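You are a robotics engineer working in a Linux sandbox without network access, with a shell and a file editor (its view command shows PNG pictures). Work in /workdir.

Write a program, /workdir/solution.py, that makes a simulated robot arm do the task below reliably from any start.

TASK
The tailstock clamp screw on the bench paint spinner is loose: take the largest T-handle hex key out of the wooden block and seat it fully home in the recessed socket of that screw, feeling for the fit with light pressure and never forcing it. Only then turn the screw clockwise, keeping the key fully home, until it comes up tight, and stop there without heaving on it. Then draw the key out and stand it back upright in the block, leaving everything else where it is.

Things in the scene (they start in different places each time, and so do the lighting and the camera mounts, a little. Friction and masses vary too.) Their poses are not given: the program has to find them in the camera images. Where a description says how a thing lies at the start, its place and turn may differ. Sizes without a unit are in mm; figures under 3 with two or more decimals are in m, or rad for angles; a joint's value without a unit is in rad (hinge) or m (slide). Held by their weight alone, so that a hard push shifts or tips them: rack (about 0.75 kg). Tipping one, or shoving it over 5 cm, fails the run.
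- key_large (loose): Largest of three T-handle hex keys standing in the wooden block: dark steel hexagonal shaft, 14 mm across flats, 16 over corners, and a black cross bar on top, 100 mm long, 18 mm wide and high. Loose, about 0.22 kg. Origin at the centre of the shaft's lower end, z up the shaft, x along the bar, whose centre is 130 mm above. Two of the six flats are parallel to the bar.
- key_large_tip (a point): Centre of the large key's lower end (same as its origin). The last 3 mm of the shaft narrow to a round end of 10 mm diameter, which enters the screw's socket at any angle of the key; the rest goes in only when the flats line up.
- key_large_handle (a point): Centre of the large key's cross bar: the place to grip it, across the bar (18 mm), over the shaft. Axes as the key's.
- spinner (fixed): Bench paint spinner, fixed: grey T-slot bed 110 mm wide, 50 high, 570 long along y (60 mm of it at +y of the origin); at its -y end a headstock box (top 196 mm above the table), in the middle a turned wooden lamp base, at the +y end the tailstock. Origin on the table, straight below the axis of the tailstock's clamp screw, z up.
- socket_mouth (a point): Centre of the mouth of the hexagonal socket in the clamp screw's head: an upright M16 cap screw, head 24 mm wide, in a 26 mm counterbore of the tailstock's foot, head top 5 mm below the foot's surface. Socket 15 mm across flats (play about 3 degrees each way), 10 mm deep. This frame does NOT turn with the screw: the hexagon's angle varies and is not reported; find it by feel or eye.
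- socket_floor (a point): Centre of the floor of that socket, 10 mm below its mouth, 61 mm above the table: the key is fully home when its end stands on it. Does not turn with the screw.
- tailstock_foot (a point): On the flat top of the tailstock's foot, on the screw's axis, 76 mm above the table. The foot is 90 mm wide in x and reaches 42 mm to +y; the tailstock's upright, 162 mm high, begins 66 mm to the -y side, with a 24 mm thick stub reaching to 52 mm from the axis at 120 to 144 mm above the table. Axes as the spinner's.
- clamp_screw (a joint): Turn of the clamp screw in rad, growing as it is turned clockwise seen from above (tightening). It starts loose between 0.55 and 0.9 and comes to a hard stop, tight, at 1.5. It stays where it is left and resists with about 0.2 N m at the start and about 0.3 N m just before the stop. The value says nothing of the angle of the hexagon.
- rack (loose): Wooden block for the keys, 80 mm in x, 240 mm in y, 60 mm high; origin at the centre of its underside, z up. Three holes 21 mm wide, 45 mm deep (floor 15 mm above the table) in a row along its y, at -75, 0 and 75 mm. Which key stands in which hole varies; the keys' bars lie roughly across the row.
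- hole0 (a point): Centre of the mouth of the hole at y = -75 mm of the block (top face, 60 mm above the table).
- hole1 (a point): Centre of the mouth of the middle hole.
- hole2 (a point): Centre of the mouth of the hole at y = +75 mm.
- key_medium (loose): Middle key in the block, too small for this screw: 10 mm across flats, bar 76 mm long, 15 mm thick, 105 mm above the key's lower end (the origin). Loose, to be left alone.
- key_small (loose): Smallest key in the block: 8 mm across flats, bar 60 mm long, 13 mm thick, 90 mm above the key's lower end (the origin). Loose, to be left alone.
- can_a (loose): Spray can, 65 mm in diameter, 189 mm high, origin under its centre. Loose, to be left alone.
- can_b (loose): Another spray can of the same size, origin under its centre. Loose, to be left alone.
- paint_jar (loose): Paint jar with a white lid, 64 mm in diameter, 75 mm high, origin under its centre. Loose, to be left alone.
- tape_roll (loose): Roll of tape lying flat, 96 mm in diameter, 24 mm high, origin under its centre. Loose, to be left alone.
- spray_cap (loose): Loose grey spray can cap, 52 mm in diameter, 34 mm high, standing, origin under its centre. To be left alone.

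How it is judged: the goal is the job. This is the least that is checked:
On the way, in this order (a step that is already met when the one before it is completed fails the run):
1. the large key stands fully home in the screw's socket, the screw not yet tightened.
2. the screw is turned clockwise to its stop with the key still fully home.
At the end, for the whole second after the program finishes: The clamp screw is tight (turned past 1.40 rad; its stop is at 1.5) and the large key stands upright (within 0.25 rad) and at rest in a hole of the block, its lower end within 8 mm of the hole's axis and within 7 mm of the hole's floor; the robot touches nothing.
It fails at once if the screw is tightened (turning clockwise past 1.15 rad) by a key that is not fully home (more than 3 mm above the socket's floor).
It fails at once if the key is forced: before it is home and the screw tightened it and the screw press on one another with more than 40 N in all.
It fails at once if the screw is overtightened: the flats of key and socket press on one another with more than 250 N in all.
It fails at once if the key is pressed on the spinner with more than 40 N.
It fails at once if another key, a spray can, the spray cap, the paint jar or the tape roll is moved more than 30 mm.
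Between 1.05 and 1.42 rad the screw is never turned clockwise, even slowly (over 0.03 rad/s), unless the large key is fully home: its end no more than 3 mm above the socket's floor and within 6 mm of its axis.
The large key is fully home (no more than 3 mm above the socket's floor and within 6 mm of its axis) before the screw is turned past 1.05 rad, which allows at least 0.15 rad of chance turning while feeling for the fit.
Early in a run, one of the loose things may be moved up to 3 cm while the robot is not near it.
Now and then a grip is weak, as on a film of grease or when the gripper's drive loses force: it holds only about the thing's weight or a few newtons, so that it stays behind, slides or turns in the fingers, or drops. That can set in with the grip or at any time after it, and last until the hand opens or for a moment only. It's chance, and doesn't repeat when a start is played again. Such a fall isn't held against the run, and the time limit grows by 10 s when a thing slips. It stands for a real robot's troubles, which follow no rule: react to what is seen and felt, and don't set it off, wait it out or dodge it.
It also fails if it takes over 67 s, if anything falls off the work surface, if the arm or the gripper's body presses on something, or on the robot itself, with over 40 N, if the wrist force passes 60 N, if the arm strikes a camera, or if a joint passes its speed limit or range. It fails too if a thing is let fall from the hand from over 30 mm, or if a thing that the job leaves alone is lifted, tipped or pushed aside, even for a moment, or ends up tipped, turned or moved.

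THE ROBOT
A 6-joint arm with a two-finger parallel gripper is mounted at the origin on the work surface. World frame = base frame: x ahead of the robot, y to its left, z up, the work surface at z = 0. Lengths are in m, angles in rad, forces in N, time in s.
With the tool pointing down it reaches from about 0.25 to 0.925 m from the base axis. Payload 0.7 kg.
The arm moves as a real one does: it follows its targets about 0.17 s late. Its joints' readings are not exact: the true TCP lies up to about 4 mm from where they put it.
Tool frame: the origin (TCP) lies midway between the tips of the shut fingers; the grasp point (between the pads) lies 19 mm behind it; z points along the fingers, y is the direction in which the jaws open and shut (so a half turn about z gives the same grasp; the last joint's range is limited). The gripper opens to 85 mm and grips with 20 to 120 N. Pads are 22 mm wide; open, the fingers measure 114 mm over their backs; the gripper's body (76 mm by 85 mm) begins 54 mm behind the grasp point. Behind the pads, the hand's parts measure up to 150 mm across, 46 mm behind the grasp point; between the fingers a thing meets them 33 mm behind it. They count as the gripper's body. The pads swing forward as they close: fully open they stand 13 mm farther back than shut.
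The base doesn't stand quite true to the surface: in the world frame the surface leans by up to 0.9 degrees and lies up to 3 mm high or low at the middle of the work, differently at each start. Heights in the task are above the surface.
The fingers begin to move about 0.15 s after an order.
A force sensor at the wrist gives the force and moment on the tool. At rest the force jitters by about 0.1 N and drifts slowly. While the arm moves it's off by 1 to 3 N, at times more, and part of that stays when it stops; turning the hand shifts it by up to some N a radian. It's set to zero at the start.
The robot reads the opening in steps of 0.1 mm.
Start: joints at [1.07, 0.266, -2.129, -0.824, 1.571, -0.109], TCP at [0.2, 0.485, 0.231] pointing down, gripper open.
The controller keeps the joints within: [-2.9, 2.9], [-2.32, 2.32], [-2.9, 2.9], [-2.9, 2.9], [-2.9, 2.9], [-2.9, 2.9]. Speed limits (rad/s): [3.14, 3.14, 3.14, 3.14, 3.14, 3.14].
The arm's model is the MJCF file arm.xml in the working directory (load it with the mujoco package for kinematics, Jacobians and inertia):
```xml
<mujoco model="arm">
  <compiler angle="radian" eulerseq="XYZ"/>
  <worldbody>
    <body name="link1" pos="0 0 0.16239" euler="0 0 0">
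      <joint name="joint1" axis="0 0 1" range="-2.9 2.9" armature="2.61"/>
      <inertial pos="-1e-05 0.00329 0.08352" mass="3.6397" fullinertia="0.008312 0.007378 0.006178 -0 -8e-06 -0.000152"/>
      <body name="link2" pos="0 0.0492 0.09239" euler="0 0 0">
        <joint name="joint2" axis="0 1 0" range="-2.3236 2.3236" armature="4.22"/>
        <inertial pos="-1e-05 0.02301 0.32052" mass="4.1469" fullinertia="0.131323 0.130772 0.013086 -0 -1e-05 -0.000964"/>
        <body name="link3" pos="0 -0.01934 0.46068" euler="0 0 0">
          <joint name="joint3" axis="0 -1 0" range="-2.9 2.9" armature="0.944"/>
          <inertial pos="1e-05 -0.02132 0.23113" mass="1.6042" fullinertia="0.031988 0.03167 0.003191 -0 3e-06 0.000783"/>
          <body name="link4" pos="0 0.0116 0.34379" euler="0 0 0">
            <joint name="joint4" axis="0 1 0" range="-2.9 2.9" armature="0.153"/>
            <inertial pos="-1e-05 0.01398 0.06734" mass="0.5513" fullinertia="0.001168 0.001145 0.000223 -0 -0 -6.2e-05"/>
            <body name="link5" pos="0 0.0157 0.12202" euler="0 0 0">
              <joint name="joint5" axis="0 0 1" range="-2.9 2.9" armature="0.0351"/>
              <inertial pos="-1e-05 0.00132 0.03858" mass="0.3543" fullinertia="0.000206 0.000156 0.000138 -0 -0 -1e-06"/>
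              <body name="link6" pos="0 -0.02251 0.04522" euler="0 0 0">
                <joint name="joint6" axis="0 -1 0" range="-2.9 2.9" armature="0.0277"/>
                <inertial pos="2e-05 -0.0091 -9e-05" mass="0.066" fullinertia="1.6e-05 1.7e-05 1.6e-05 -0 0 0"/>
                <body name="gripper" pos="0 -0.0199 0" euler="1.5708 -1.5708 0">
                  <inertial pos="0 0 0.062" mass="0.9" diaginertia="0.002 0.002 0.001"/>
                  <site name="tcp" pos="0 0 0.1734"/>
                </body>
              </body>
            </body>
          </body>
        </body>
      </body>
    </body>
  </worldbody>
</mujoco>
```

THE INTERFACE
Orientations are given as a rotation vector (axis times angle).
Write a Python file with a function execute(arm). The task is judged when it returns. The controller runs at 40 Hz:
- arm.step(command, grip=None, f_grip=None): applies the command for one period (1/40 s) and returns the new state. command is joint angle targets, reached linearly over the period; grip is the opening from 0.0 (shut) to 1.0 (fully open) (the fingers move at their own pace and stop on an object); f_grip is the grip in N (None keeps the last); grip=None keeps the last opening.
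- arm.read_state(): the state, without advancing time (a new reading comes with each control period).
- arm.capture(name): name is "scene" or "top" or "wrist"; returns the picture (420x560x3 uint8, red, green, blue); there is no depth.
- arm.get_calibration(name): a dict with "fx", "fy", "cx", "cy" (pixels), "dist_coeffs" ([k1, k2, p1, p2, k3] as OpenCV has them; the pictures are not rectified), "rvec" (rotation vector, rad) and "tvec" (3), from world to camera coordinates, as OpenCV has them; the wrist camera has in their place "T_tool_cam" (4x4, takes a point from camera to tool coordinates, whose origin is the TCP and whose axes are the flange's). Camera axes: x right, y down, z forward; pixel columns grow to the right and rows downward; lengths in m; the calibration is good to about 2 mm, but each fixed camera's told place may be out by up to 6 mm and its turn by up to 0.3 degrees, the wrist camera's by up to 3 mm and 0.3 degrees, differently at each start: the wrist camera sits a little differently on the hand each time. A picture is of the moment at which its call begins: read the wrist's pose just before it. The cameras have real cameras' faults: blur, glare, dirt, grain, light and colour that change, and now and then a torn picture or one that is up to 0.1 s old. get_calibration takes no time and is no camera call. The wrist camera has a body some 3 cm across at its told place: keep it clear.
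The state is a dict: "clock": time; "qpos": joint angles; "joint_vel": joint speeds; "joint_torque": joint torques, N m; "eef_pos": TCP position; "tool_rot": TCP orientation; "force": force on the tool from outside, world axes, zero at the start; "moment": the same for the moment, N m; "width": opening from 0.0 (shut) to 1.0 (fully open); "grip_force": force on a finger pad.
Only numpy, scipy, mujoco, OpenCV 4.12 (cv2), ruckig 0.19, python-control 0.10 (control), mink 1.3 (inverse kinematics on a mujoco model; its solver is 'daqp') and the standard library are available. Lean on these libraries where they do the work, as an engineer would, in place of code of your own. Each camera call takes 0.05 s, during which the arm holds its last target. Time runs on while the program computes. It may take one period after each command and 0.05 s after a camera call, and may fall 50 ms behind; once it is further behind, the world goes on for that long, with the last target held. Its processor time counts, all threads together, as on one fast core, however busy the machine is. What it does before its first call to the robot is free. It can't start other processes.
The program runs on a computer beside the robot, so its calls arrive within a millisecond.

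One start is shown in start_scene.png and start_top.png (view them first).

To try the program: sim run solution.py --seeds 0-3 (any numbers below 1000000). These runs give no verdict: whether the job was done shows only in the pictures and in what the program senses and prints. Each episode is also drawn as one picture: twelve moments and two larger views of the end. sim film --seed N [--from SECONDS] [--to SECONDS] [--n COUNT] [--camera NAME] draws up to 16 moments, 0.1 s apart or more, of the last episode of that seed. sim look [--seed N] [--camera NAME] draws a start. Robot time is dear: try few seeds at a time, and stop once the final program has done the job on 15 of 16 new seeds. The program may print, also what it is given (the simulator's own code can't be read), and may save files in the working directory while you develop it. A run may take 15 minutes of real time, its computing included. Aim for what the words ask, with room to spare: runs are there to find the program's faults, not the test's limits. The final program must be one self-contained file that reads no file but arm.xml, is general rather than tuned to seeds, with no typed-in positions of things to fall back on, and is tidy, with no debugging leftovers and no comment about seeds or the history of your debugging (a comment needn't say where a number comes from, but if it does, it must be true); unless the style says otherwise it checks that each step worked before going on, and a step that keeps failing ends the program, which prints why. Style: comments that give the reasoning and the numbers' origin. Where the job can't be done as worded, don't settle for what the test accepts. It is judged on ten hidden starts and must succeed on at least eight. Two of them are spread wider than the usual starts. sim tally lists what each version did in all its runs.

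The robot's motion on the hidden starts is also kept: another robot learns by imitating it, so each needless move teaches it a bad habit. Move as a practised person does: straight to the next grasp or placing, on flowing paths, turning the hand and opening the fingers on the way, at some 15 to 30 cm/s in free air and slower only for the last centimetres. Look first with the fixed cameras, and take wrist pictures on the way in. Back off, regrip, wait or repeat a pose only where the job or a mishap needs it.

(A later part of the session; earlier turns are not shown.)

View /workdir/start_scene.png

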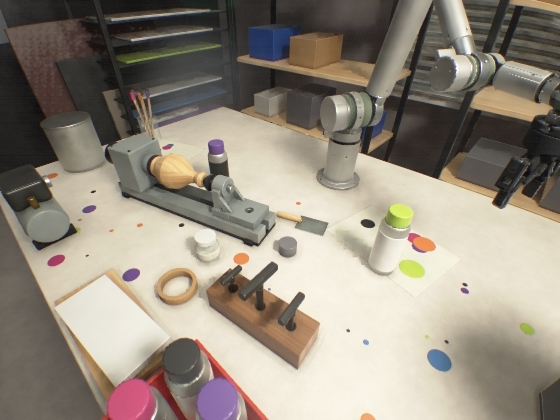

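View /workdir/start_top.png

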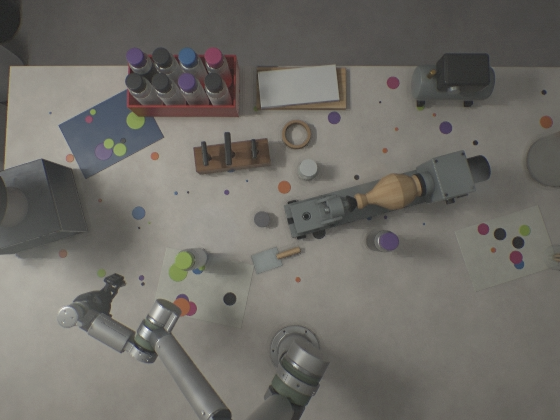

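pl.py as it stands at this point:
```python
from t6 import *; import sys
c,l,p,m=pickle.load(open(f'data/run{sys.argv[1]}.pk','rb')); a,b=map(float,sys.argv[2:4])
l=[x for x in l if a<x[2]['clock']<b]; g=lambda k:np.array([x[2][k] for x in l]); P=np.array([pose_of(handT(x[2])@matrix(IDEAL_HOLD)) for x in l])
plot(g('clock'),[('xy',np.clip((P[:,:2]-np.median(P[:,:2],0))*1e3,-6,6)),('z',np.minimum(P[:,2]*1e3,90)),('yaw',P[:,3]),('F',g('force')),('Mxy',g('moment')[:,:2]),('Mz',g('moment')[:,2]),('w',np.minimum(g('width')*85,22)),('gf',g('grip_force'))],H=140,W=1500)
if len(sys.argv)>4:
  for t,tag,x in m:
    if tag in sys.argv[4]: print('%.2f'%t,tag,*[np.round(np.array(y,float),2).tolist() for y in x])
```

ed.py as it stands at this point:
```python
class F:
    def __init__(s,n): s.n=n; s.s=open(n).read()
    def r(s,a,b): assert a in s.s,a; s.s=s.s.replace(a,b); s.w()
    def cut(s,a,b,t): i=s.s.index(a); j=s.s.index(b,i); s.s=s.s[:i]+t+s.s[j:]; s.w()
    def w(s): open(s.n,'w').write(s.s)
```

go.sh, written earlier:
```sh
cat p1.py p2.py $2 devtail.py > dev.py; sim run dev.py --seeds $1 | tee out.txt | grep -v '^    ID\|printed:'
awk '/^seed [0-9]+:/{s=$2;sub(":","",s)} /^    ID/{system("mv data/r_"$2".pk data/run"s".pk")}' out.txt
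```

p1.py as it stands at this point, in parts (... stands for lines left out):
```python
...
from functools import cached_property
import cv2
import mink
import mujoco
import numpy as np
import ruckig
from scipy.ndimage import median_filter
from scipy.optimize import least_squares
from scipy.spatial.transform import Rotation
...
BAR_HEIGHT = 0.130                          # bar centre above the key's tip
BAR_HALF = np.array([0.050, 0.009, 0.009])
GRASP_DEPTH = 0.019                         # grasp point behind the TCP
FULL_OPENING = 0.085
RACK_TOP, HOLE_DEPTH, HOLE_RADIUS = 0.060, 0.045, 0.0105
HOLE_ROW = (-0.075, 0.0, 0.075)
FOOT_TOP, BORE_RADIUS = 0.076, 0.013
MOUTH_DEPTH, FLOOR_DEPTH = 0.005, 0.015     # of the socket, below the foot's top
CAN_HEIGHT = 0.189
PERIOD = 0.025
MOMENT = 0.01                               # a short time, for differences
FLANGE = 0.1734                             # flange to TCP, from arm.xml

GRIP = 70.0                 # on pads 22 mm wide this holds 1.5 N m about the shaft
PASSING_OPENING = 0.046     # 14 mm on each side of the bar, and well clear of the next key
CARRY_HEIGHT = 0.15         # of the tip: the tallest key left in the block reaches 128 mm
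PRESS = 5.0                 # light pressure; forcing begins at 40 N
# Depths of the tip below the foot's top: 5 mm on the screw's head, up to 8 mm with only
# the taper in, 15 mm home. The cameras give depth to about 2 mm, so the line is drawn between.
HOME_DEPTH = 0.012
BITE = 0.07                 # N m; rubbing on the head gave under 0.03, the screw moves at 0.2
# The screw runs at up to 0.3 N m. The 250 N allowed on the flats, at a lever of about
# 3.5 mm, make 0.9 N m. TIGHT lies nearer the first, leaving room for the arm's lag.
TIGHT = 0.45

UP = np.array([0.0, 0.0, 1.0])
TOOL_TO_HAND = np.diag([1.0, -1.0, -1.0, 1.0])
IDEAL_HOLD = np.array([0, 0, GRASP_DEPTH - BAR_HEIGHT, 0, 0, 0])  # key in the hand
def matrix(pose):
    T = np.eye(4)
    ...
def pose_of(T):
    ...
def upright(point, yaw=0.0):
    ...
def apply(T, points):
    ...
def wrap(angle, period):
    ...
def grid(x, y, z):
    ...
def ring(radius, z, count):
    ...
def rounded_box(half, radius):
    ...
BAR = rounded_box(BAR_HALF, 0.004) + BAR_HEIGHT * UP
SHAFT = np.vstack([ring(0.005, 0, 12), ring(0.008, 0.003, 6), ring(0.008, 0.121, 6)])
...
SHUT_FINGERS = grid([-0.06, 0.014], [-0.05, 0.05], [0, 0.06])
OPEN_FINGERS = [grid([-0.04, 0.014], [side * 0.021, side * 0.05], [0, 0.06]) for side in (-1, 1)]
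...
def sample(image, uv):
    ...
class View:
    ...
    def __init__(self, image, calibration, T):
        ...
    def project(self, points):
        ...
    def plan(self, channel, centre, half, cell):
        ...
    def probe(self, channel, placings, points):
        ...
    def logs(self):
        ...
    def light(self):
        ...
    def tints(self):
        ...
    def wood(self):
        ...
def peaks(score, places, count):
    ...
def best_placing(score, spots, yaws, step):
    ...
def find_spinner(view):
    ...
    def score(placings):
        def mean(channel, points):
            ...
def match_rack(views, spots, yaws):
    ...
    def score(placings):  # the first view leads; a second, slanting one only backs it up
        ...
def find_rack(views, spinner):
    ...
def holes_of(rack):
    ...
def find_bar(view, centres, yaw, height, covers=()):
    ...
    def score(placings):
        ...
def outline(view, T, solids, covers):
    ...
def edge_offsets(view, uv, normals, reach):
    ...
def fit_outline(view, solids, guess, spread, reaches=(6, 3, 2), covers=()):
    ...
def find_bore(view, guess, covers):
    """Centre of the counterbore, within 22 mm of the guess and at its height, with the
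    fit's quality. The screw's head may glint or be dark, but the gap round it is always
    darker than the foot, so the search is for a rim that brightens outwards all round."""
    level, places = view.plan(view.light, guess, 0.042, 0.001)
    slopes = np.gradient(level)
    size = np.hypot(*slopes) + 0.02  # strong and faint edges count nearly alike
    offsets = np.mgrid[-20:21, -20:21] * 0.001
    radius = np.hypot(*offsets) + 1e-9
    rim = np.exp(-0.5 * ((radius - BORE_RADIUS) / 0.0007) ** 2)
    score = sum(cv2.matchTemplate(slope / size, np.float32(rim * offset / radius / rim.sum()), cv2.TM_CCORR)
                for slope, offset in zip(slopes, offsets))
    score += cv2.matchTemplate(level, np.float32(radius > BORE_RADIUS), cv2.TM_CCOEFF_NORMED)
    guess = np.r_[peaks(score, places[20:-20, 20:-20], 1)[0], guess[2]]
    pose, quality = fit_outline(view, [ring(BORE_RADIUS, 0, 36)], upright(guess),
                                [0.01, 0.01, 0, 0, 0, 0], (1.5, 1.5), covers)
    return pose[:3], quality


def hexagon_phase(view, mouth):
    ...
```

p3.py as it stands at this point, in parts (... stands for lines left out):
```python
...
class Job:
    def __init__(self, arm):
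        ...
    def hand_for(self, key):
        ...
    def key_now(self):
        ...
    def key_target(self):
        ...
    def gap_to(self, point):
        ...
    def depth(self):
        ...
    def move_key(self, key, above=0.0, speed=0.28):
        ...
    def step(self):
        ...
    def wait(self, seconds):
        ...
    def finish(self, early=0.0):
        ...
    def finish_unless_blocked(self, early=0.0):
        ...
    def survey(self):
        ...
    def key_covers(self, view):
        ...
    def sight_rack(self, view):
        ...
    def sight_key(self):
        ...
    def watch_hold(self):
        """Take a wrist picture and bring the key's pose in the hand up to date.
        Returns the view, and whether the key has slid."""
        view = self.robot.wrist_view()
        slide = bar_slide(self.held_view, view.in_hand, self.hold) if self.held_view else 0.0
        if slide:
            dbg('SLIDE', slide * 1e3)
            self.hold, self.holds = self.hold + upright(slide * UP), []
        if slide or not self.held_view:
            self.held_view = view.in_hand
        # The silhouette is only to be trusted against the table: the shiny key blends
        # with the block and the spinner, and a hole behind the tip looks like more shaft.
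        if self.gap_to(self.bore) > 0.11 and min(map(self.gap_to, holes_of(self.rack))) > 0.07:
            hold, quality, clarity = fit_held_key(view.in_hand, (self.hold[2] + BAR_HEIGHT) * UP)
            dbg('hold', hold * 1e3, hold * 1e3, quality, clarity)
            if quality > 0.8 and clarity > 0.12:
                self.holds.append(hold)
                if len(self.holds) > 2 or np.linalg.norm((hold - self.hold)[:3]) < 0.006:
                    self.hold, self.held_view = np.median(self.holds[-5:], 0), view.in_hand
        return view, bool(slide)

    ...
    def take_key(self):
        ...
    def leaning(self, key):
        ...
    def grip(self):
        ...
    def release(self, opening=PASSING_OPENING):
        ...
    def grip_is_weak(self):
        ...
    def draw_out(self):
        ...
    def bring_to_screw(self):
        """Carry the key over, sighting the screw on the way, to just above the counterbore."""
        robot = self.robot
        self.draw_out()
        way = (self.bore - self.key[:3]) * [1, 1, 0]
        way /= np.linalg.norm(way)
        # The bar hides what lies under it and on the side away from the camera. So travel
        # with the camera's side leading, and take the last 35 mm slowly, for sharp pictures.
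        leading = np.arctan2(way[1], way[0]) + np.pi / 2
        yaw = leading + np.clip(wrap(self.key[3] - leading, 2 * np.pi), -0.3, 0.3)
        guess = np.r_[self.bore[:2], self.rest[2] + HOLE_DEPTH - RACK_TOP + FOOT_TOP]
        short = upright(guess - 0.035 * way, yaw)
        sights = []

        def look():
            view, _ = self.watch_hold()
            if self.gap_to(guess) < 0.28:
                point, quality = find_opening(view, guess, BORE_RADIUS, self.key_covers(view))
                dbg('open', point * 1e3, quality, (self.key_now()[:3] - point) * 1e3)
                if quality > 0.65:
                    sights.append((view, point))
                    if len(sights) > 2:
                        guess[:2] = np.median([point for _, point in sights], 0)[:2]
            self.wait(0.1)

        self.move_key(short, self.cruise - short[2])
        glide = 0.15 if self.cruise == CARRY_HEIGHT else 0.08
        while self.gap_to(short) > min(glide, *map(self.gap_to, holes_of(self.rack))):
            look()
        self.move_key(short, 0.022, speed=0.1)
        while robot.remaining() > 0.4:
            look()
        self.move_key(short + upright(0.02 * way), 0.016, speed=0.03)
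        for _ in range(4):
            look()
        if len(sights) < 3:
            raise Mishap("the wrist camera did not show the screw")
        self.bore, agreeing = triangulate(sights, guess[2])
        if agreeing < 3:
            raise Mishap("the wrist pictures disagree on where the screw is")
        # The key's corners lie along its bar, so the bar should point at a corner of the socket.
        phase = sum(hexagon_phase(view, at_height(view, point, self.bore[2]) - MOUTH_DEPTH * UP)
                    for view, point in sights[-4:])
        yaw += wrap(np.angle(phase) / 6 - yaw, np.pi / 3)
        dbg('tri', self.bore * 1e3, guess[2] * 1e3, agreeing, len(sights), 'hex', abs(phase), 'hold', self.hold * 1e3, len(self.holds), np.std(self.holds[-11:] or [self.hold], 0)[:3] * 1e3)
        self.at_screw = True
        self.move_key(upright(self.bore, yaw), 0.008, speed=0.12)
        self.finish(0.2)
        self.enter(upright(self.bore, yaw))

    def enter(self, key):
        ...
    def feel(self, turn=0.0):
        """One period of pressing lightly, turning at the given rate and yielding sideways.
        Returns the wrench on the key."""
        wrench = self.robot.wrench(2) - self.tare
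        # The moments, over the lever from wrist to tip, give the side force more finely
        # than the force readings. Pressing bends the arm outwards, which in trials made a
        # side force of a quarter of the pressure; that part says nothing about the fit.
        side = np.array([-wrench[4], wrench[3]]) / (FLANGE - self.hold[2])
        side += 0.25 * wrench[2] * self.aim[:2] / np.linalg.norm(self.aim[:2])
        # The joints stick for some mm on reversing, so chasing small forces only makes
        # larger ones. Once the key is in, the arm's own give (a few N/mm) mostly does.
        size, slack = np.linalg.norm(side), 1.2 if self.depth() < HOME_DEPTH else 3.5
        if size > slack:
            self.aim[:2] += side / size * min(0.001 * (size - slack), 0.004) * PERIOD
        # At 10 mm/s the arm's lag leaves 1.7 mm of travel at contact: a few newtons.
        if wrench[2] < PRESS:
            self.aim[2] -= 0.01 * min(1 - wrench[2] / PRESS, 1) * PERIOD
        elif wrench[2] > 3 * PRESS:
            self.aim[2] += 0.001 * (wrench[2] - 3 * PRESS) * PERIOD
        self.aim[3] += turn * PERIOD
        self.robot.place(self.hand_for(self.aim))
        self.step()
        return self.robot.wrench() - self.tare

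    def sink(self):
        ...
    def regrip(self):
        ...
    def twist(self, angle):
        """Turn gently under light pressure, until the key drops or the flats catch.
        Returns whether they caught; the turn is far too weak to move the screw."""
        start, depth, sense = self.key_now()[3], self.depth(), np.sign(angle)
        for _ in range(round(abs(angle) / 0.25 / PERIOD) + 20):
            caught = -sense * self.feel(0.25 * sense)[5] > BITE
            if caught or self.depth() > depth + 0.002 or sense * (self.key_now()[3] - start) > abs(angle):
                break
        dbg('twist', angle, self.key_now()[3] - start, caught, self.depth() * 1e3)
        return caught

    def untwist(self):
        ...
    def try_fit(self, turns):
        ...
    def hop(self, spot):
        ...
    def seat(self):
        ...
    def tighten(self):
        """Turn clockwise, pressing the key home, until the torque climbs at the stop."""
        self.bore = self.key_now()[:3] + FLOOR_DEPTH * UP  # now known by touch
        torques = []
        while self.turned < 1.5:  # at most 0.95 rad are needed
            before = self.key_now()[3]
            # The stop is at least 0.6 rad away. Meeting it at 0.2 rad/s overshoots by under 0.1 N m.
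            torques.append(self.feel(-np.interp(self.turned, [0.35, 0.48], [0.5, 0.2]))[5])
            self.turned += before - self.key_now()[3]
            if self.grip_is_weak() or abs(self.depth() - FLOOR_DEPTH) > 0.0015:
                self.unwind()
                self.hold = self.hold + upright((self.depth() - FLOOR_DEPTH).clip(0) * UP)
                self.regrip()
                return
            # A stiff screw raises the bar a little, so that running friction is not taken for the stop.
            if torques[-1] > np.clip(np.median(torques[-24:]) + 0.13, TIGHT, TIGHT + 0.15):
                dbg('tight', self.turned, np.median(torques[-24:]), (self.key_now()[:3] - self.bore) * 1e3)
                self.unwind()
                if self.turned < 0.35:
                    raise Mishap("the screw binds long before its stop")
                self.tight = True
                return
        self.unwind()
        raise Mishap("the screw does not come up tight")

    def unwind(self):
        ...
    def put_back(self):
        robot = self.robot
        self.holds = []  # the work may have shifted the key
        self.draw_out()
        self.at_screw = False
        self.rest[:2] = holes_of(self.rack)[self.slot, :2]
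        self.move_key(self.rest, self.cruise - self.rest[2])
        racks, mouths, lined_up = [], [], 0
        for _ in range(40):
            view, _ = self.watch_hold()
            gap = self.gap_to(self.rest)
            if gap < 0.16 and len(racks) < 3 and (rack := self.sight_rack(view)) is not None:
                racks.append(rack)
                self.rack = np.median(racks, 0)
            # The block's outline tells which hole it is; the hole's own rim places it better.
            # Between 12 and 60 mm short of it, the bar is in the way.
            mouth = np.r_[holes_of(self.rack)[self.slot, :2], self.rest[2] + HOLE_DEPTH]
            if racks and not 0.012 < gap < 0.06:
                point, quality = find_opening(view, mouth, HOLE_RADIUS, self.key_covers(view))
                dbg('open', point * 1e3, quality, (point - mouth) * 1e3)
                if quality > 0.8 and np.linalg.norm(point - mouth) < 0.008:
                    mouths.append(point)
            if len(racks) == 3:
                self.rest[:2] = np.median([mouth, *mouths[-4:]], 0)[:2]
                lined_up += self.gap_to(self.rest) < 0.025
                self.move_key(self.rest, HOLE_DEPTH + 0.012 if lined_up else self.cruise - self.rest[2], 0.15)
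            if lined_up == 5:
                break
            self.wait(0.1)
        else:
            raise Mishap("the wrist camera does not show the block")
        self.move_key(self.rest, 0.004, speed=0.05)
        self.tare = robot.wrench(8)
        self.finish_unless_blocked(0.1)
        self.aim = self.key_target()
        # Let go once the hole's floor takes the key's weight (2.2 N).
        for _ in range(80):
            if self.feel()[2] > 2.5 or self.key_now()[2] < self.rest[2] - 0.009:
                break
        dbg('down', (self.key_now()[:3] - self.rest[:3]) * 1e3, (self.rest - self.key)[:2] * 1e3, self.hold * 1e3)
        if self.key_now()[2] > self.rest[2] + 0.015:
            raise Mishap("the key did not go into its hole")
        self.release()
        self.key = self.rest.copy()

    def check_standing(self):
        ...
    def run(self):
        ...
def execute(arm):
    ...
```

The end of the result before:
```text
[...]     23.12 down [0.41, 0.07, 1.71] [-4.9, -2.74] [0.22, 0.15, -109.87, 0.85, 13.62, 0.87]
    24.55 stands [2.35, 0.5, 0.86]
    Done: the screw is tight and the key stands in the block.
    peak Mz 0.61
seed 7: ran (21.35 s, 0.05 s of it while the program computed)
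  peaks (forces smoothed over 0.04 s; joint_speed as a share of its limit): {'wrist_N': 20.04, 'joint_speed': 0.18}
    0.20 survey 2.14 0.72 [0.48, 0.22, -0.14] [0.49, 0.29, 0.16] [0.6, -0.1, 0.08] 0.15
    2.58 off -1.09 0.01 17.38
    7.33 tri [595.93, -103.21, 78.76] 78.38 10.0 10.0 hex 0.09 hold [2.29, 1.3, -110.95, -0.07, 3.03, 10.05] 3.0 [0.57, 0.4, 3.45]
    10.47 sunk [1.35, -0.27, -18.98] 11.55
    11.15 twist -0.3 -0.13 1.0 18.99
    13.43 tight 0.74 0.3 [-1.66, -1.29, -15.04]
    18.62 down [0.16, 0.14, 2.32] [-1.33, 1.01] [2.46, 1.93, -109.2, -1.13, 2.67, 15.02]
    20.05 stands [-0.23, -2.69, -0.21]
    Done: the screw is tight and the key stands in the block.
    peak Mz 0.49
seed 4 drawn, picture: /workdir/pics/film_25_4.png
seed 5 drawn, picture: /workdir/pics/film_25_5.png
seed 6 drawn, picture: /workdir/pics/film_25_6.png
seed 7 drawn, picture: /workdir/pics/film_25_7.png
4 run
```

```bash
cd /workdir; python pl.py 7 9 21 hold,open | awk '$1<8'; cp m.png n.png; python pl.py 6 9 24 open,rack,sight,hold
```

View /workdir/m.png

View /workdir/n.png

```text
5.88 open [597.8, -104.79, 78.38] 0.91 [-63.63, 252.95, 73.92]
6.03 hold [1.8, 1.3, -118.16, -0.07, 3.03, 10.05] [1.8, 1.3, -118.16, -0.07, 3.03, 10.05] 0.9 0.24
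6.03 open [597.04, -104.72, 78.38] 0.94 [-53.2, 212.11, 73.92]
6.17 hold [2.29, 1.19, -110.72, -0.62, 4.58, 9.3] [2.29, 1.19, -110.72, -0.62, 4.58, 9.3] 0.94 0.24
6.17 open [595.96, -103.0, 78.38] 0.82 [-40.28, 171.39, 71.96]
6.33 hold [3.17, 2.1, -110.95, -0.03, -1.35, 15.09] [3.17, 2.1, -110.95, -0.03, -1.35, 15.09] 0.94 0.18
6.33 open [596.81, -105.99, 78.38] 0.97 [-29.99, 134.07, 75.78]
6.47 open [595.94, -103.95, 78.38] 0.88 [-18.94, 93.91, 75.75]
6.62 open [595.89, -104.34, 78.38] 0.97 [-11.28, 64.54, 73.67]
6.78 open [595.74, -103.43, 78.38] 1.0 [-6.87, 45.15, 63.29]
6.92 open [595.81, -103.26, 78.38] 1.0 [-3.2, 37.15, 50.33]
7.08 open [595.96, -103.3, 78.38] 1.0 [-4.59, 34.5, 35.05]
7.22 open [596.06, -103.52, 78.38] 1.0 [-5.06, 30.93, 25.51]
1.70 rack [544.89, 354.2, -304.3] 0.83
1.70 sight [526.55, 282.01, 14.37, -587.99] 0.73 1.21
1.85 rack [544.94, 355.08, -302.69] 0.76
1.85 sight [523.2, 286.13, 18.74, -557.6] 0.89 1.13
2.00 rack [544.77, 355.97, -302.3] 0.77
2.00 sight [523.01, 286.19, 5.51, -563.12] 0.92 1.14
2.15 rack [544.08, 356.08, -291.05] 0.76
2.15 sight [524.2, 285.03, 16.31, -555.46] 0.88 1.12
2.30 rack [544.34, 356.49, -289.06] 0.7
2.30 sight [523.37, 285.78, 13.75, -554.52] 0.91 1.11
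2.45 rack [544.5, 356.72, -288.22] 0.68
2.45 sight [523.24, 285.8, 14.06, -556.48] 0.93 1.12
2.60 rack [545.15, 356.3, -290.19] 0.67
2.60 sight [523.15, 285.92, 13.59, -554.57] 0.88 1.12
5.90 hold [0.21, 0.43, -110.61, 0.06, 14.34, 2.48] [0.21, 0.43, -110.61, 0.06, 14.34, 2.48] 0.88 0.46
5.90 open [453.8, -71.64, 75.06] 0.87 [47.5, 251.25, 75.83]
6.05 hold [0.4, 0.27, -110.78, 0.93, 15.34, 1.12] [0.4, 0.27, -110.78, 0.93, 15.34, 1.12] 0.9 0.46
6.05 open [453.25, -71.4, 75.06] 0.97 [39.29, 210.13, 75.87]
6.20 hold [-0.85, -0.55, -110.48, 1.0, 23.47, -4.68] [-0.85, -0.55, -110.48, 1.0, 23.47, -4.68] 0.96 0.6
6.20 open [453.1, -71.9, 75.06] 0.92 [30.35, 169.65, 75.98]
6.35 hold [-1.12, -0.02, -110.71, -0.31, 19.39, 0.22] [-1.12, -0.02, -110.71, -0.31, 19.39, 0.22] 0.85 0.78
6.35 open [452.35, -71.65, 75.06] 0.91 [21.62, 128.67, 75.92]
6.50 open [449.49, -67.22, 75.06] 0.83 [16.37, 85.72, 74.37]
6.65 open [452.5, -69.29, 75.06] 0.94 [6.91, 57.76, 67.4]
6.80 open [452.43, -68.68, 75.06] 1.0 [3.3, 38.85, 55.81]
6.95 open [452.4, -68.58, 75.06] 1.0 [1.38, 31.78, 41.22]
7.10 open [452.49, -68.59, 75.06] 1.0 [0.23, 29.05, 29.68]
7.25 open [451.86, -68.17, 75.06] 0.75 [-0.3, 25.15, 23.27]
15.60 hold [0.22, -0.53, -109.87, 1.86, 8.09, -5.98] [0.22, -0.53, -109.87, 1.86, 8.09, -5.98] 0.93 0.62
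15.75 hold [0.6, 0.3, -109.81, 0.85, 13.62, 1.32] [0.6, 0.3, -109.81, 0.85, 13.62, 1.32] 0.87 0.47
15.90 hold [-0.34, 0.15, -110.15, 0.26, 19.17, 0.87] [-0.34, 0.15, -110.15, 0.26, 19.17, 0.87] 0.94 0.64
15.90 rack [540.6, 350.02, -277.97] 0.94
15.90 open [519.74, 287.17, 59.06] 1.0 [-0.28, 9.27, 0.0]
16.05 hold [-0.57, -1.05, -109.64, 2.36, 12.97, -9.48] [-0.57, -1.05, -109.64, 2.36, 12.97, -9.48] 0.77 0.67
16.05 rack [542.79, 353.1, -283.06] 0.84
16.05 open [519.93, 283.49, 59.06] 0.0 [-1.0, 4.0, 0.0]
16.20 rack [543.58, 352.46, -286.89] 0.79
16.50 open [534.84, 298.44, 59.06] 0.0 [13.0, 18.0, 0.0]
16.65 open [530.84, 301.44, 59.06] 0.0 [9.0, 21.0, 0.0]
16.80 open [538.84, 300.44, 59.06] 0.0 [17.0, 20.0, 0.0]
16.95 open [542.84, 293.44, 59.06] 0.0 [21.0, 13.0, 0.0]
20.57 rack [543.78, 353.76, -297.11] 0.79
20.57 open [541.82, 288.04, 59.06] 0.0 [20.0, 6.0, 0.0]
20.73 rack [543.19, 352.36, -301.05] 0.82
20.73 open [518.56, 283.14, 59.06] 1.0 [-2.82, 1.76, 0.0]
20.88 rack [543.06, 351.99, -297.98] 0.7
20.88 open [518.53, 283.4, 59.06] 1.0 [-2.64, 2.74, 0.0]
21.02 open [518.28, 282.93, 59.06] 1.0 [-2.89, 2.27, 0.0]
21.18 open [518.34, 283.06, 59.06] 1.0 [-2.83, 2.4, 0.0]
21.32 open [518.29, 283.42, 59.06] 1.0 [-2.88, 2.76, 0.0]
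21.48 open [518.71, 283.4, 59.06] 1.0 [-2.46, 2.74, 0.0]
24.55 rack [543.03, 353.7, -297.32] 0.73
24.55 sight [520.68, 283.56, 14.92, -550.01] 0.97 1.12
```

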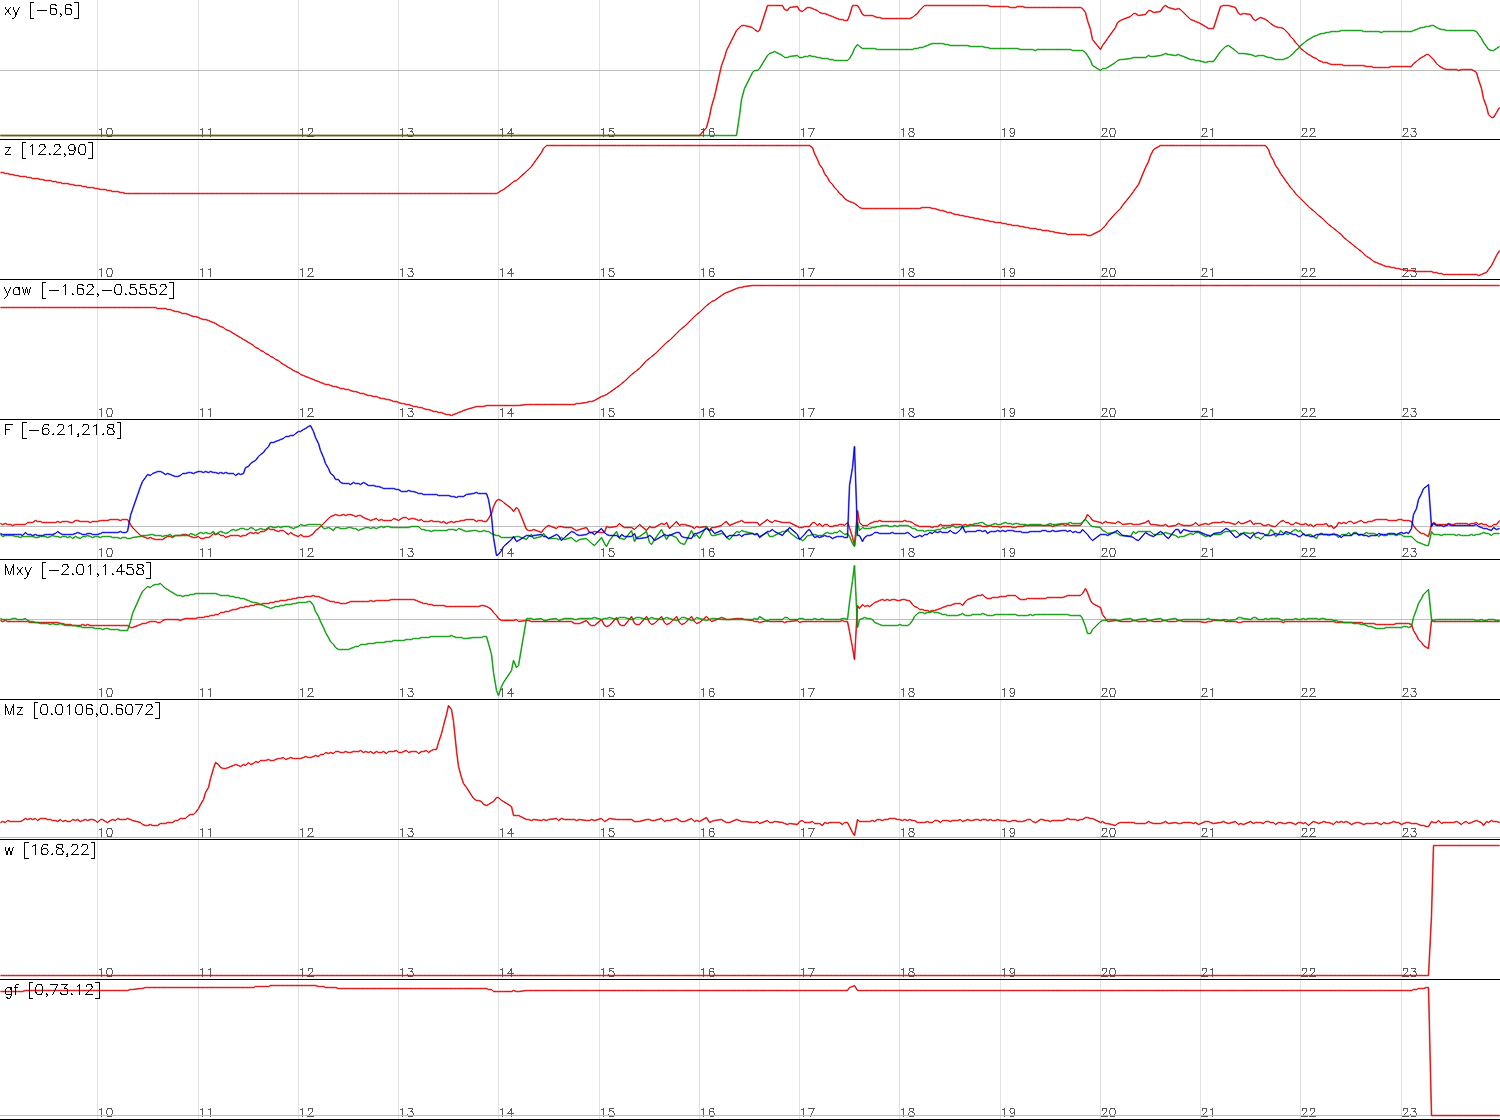

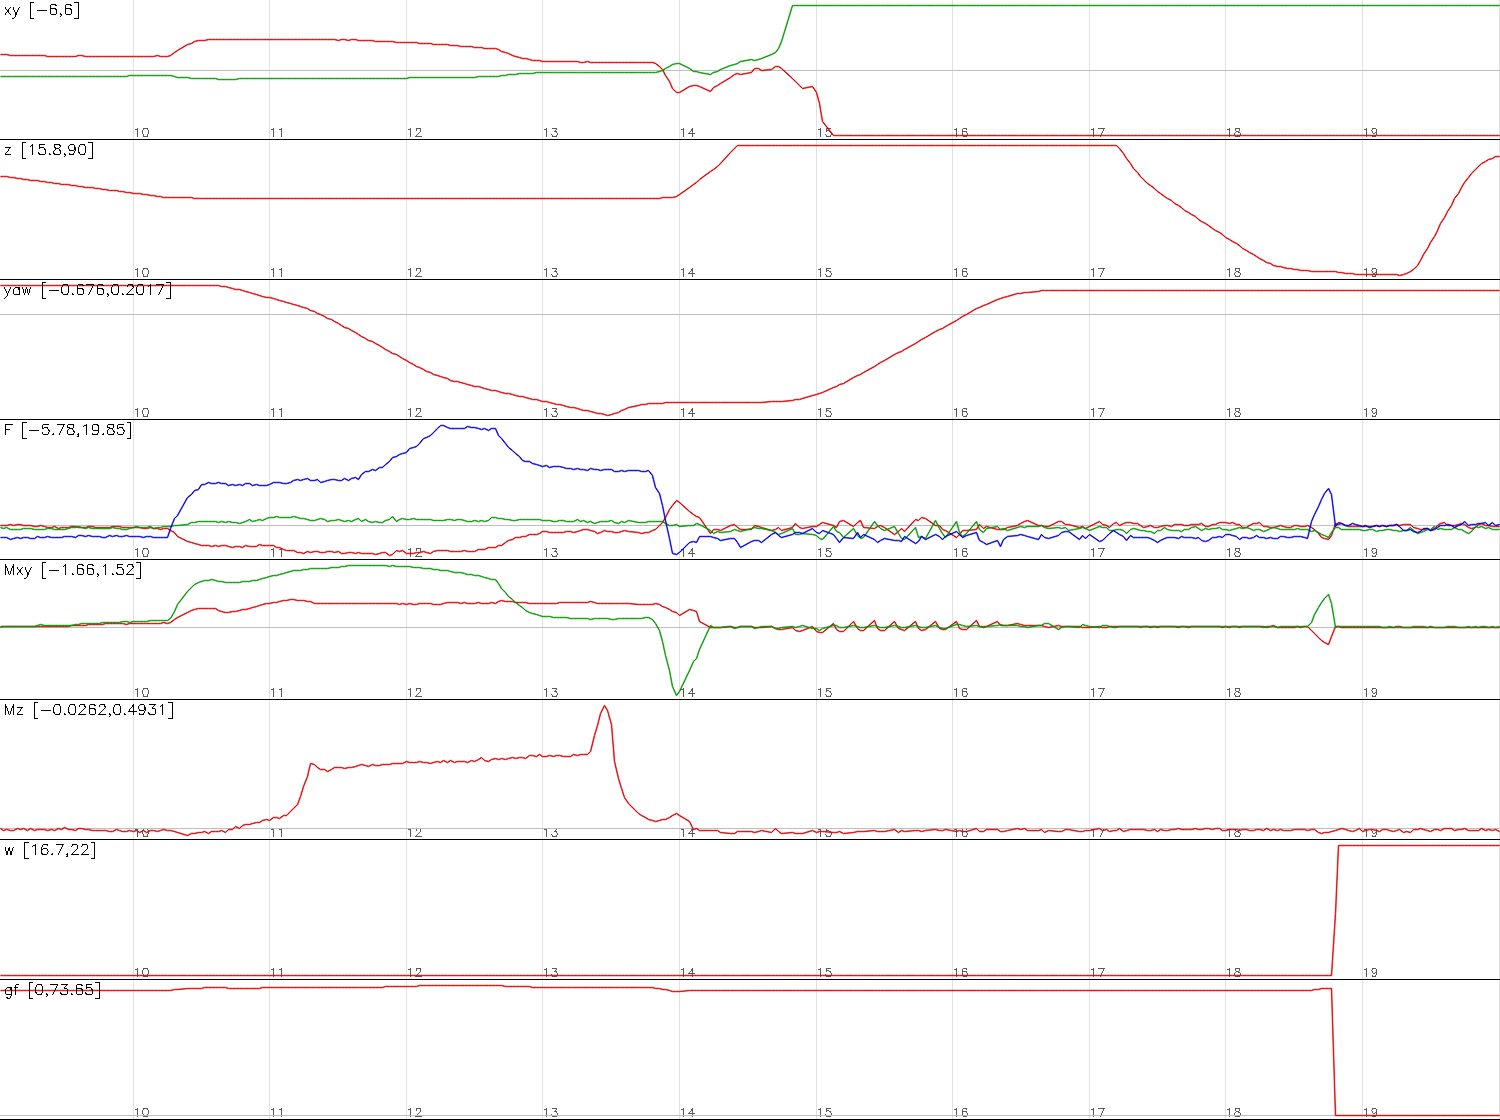

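```bash
cd /workdir; python - <<'E'
from ed import F
f=F('p1.py')
f.cut('def find_opening','    size = np.hypot','''def find_opening(view, guess, radius, doubt, covers):
    """Centre of a round hole, within doubt of the guess and at its height, with the
    fit's quality. The screw's head may glint or be dark, but the gap round it is always
    darker than the foot, so the search is for a rim that brightens outwards all round."""
    level, places = view.plan(view.light, guess, doubt + 0.02, 0.001)
    hidden = np.zeros(view.light.shape, np.uint8)
    for cover in covers:
        cv2.fillConvexPoly(hidden, cv2.convexHull(view.project(cover).astype(np.int32)), 1)
    shown = sample(cv2.dilate(hidden, None), view.project(places)) == 0
    slopes = np.gradient(level) * shown
    level[~shown] = np.median(level)
''')
f.r("HOME_DEPTH = 0.012","HOME_DEPTH = 0.0125")
f=F('p3.py')
f.r("BORE_RADIUS, self.key","BORE_RADIUS, 0.022, self.key"); f.r("HOLE_RADIUS, self.key","HOLE_RADIUS, 0.008, self.key")
f.r("if quality > 0.8 and np.linalg.norm(point - mouth) < 0.008:","if quality > 0.8:")
f.r('''                self.rest[:2] = np.median([mouth, *mouths[-4:]], 0)[:2]
''','''                # If the block has stayed put, where the key came from is as good a guide.
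                seen = np.median([mouth, *mouths[-4:]], 0)[:2]
                self.rest[:2] = (seen + origin) / 2 if np.linalg.norm(seen - origin) < 0.007 else seen
''')
f.r("        self.rest[:2] = holes_of(self.rack)[self.slot, :2]\n","        origin = self.rest[:2].copy()\n")
f.r("else 3.5","else 6.0"); f.r("0.01 * min(1 - wrench","0.008 * min(1 - wrench"); f.r("At 10 mm/s the arm's lag leaves 1.7 mm of travel at contact: a few newtons.","At 8 mm/s the arm's lag leaves 1.4 mm of travel at contact, which makes about 9 N.")
f.r("self.gap_to(self.bore) > 0.11","self.gap_to(self.bore) > 0.09")
f.r("caught = -sense * self.feel(0.25 * sense)[5] > BITE","caught = -sense * self.feel(0.25 * sense)[5] > BITE")
f.cut("        self.bore = self.key_now()[:3] + FLOOR","        while self.turned","        home, torques = self.depth(), []\n")
f.cut("            if self.grip_is_weak() or abs(","            # A stiff screw",'''            if self.grip_is_weak() or abs(self.depth() - home) > 0.0012:
                self.untwist()
                if self.grip_is_weak() | self.watch_hold()[1]:
                    self.regrip()
                return
''')
f.r('''        self.finish(0.2)
        self.enter(upright(self.bore, yaw))''','''        self.finish(0.25)
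        self.held_view = self.watch_hold()[0].in_hand  # in the light it will be pressed in
        self.enter(upright(self.bore, yaw))''')
E
cat > inj_hex.py <<'E'

_h=hexagon_phase
def hexagon_phase(v,m): return _h(v,m)*np.exp(6j*np.radians(27))
E
cat > inj_pos.py <<'E'

_t=triangulate
def triangulate(s,h):
    p,n=_t(s,h); return p+[.0015,.0035,0],n
E
sh go.sh 8 inj_hex.py; python pl.py 8 8 40; cp m.png n.png; sh go.sh 9 inj_pos.py; python pl.py 9 8 32
```

View /workdir/n.png

```text
seed 8: ran (36.96 s, 0.08 s of it while the program computed)
  peaks (forces smoothed over 0.04 s; joint_speed as a share of its limit): {'wrist_N': 14.91, 'joint_speed': 0.19}
    0.15 survey 2.17 0.74 [0.53, 0.3, -0.19] [0.51, 0.23, -0.34] [0.52, -0.16, 0.08] 0.15
    2.58 off -0.32 1.6 14.75
    7.47 tri [529.36, -160.6, 80.73] 75.75 5.0 9.0 hex 0.13 hold [-0.75, -0.39, -112.85, -0.93, 18.85, -2.42] 5.0 [0.18, 0.47, 0.54]
    10.70 sunk [1.14, -0.5, -11.22] -39.85
    11.47 twist 0.15 0.15 0.0 11.0
    11.65 sunk [1.52, -1.1, -11.05] -30.67
    12.97 twist -0.3 -0.3 0.0 11.21
    13.15 sunk [2.46, -2.28, -11.18] -48.65
    13.90 twist 0.15 0.15 0.0 11.12
    15.97 tap [5.11, -0.66, -10.88]
    18.57 tap [-2.19, -0.34, -13.8]
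    18.75 sunk [-2.13, -0.37, -13.81] -39.4
    20.12 twist -0.3 -0.3 0.0 14.11
    23.52 twist 1.1 0.86 0.0 16.28
    24.55 sunk [-2.74, -0.05, -20.72] -7.48
    24.95 twist -0.3 -0.06 1.0 20.73
    28.52 tight 1.01 0.34 [-2.49, -1.7, -20.81]
    34.15 down [0.28, 0.26, -0.59] [-1.39, -0.53] [-0.71, -0.38, -112.19, -0.74, 19.92, -2.23]
    35.58 stands [0.06, 1.51, 0.76]
    Done: the screw is tight and the key stands in the block.
    peak Mz 0.50
seed 8 drawn, picture: /workdir/pics/film_26_8.png
1 run
seed 9: ran (35.76 s, 0.08 s of it while the program computed)
  peaks (forces smoothed over 0.04 s; joint_speed as a share of its limit): {'wrist_N': 20.94, 'joint_speed': 0.23}
    0.15 survey 1.89 0.75 [0.58, 0.32, -0.29] [0.56, 0.25, -0.39] [0.47, -0.1, 0.08] 0.15
    2.67 off 1.05 1.31 13.84
    6.45 SLIDE -4.0
    7.45 tri [474.95, -102.06, 77.21] 74.84 10.0 10.0 hex 0.14 hold [-1.4, 0.38, -119.08, -0.97, -1.66, 3.51] 1.0 [0.0, 0.0, 0.0]
    10.10 sunk [1.4, -0.49, -6.47] -49.17
    10.90 twist 0.15 0.15 0.0 6.44
    11.07 sunk [1.82, -0.8, -6.47] -39.81
    12.43 twist -0.3 -0.3 0.0 6.47
    12.60 sunk [2.26, -0.54, -6.46] -57.8
    13.35 twist 0.15 0.15 0.0 6.51
    15.50 tap [4.54, -0.63, -6.45]
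    17.55 tap [-1.95, -0.59, -6.52]
    19.57 tap [3.3, 2.42, -5.64]
    22.95 tap [-0.62, -3.54, -16.31]
    23.12 sunk [-0.44, -3.64, -16.33] -48.54
    23.70 twist -0.3 -0.1 1.0 16.33
    27.35 tight 1.02 0.3 [-1.33, -4.11, -16.3]
    32.95 down [0.27, 0.04, -1.67] [-1.86, 0.07] [-1.54, 0.23, -118.78, -0.17, -0.92, 2.16]
    34.38 stands [3.86, -0.22, 4.21]
    Done: the screw is tight and the key stands in the block.
    peak Mz 0.53
seed 9 drawn, picture: /workdir/pics/film_27_9.png
1 run
```

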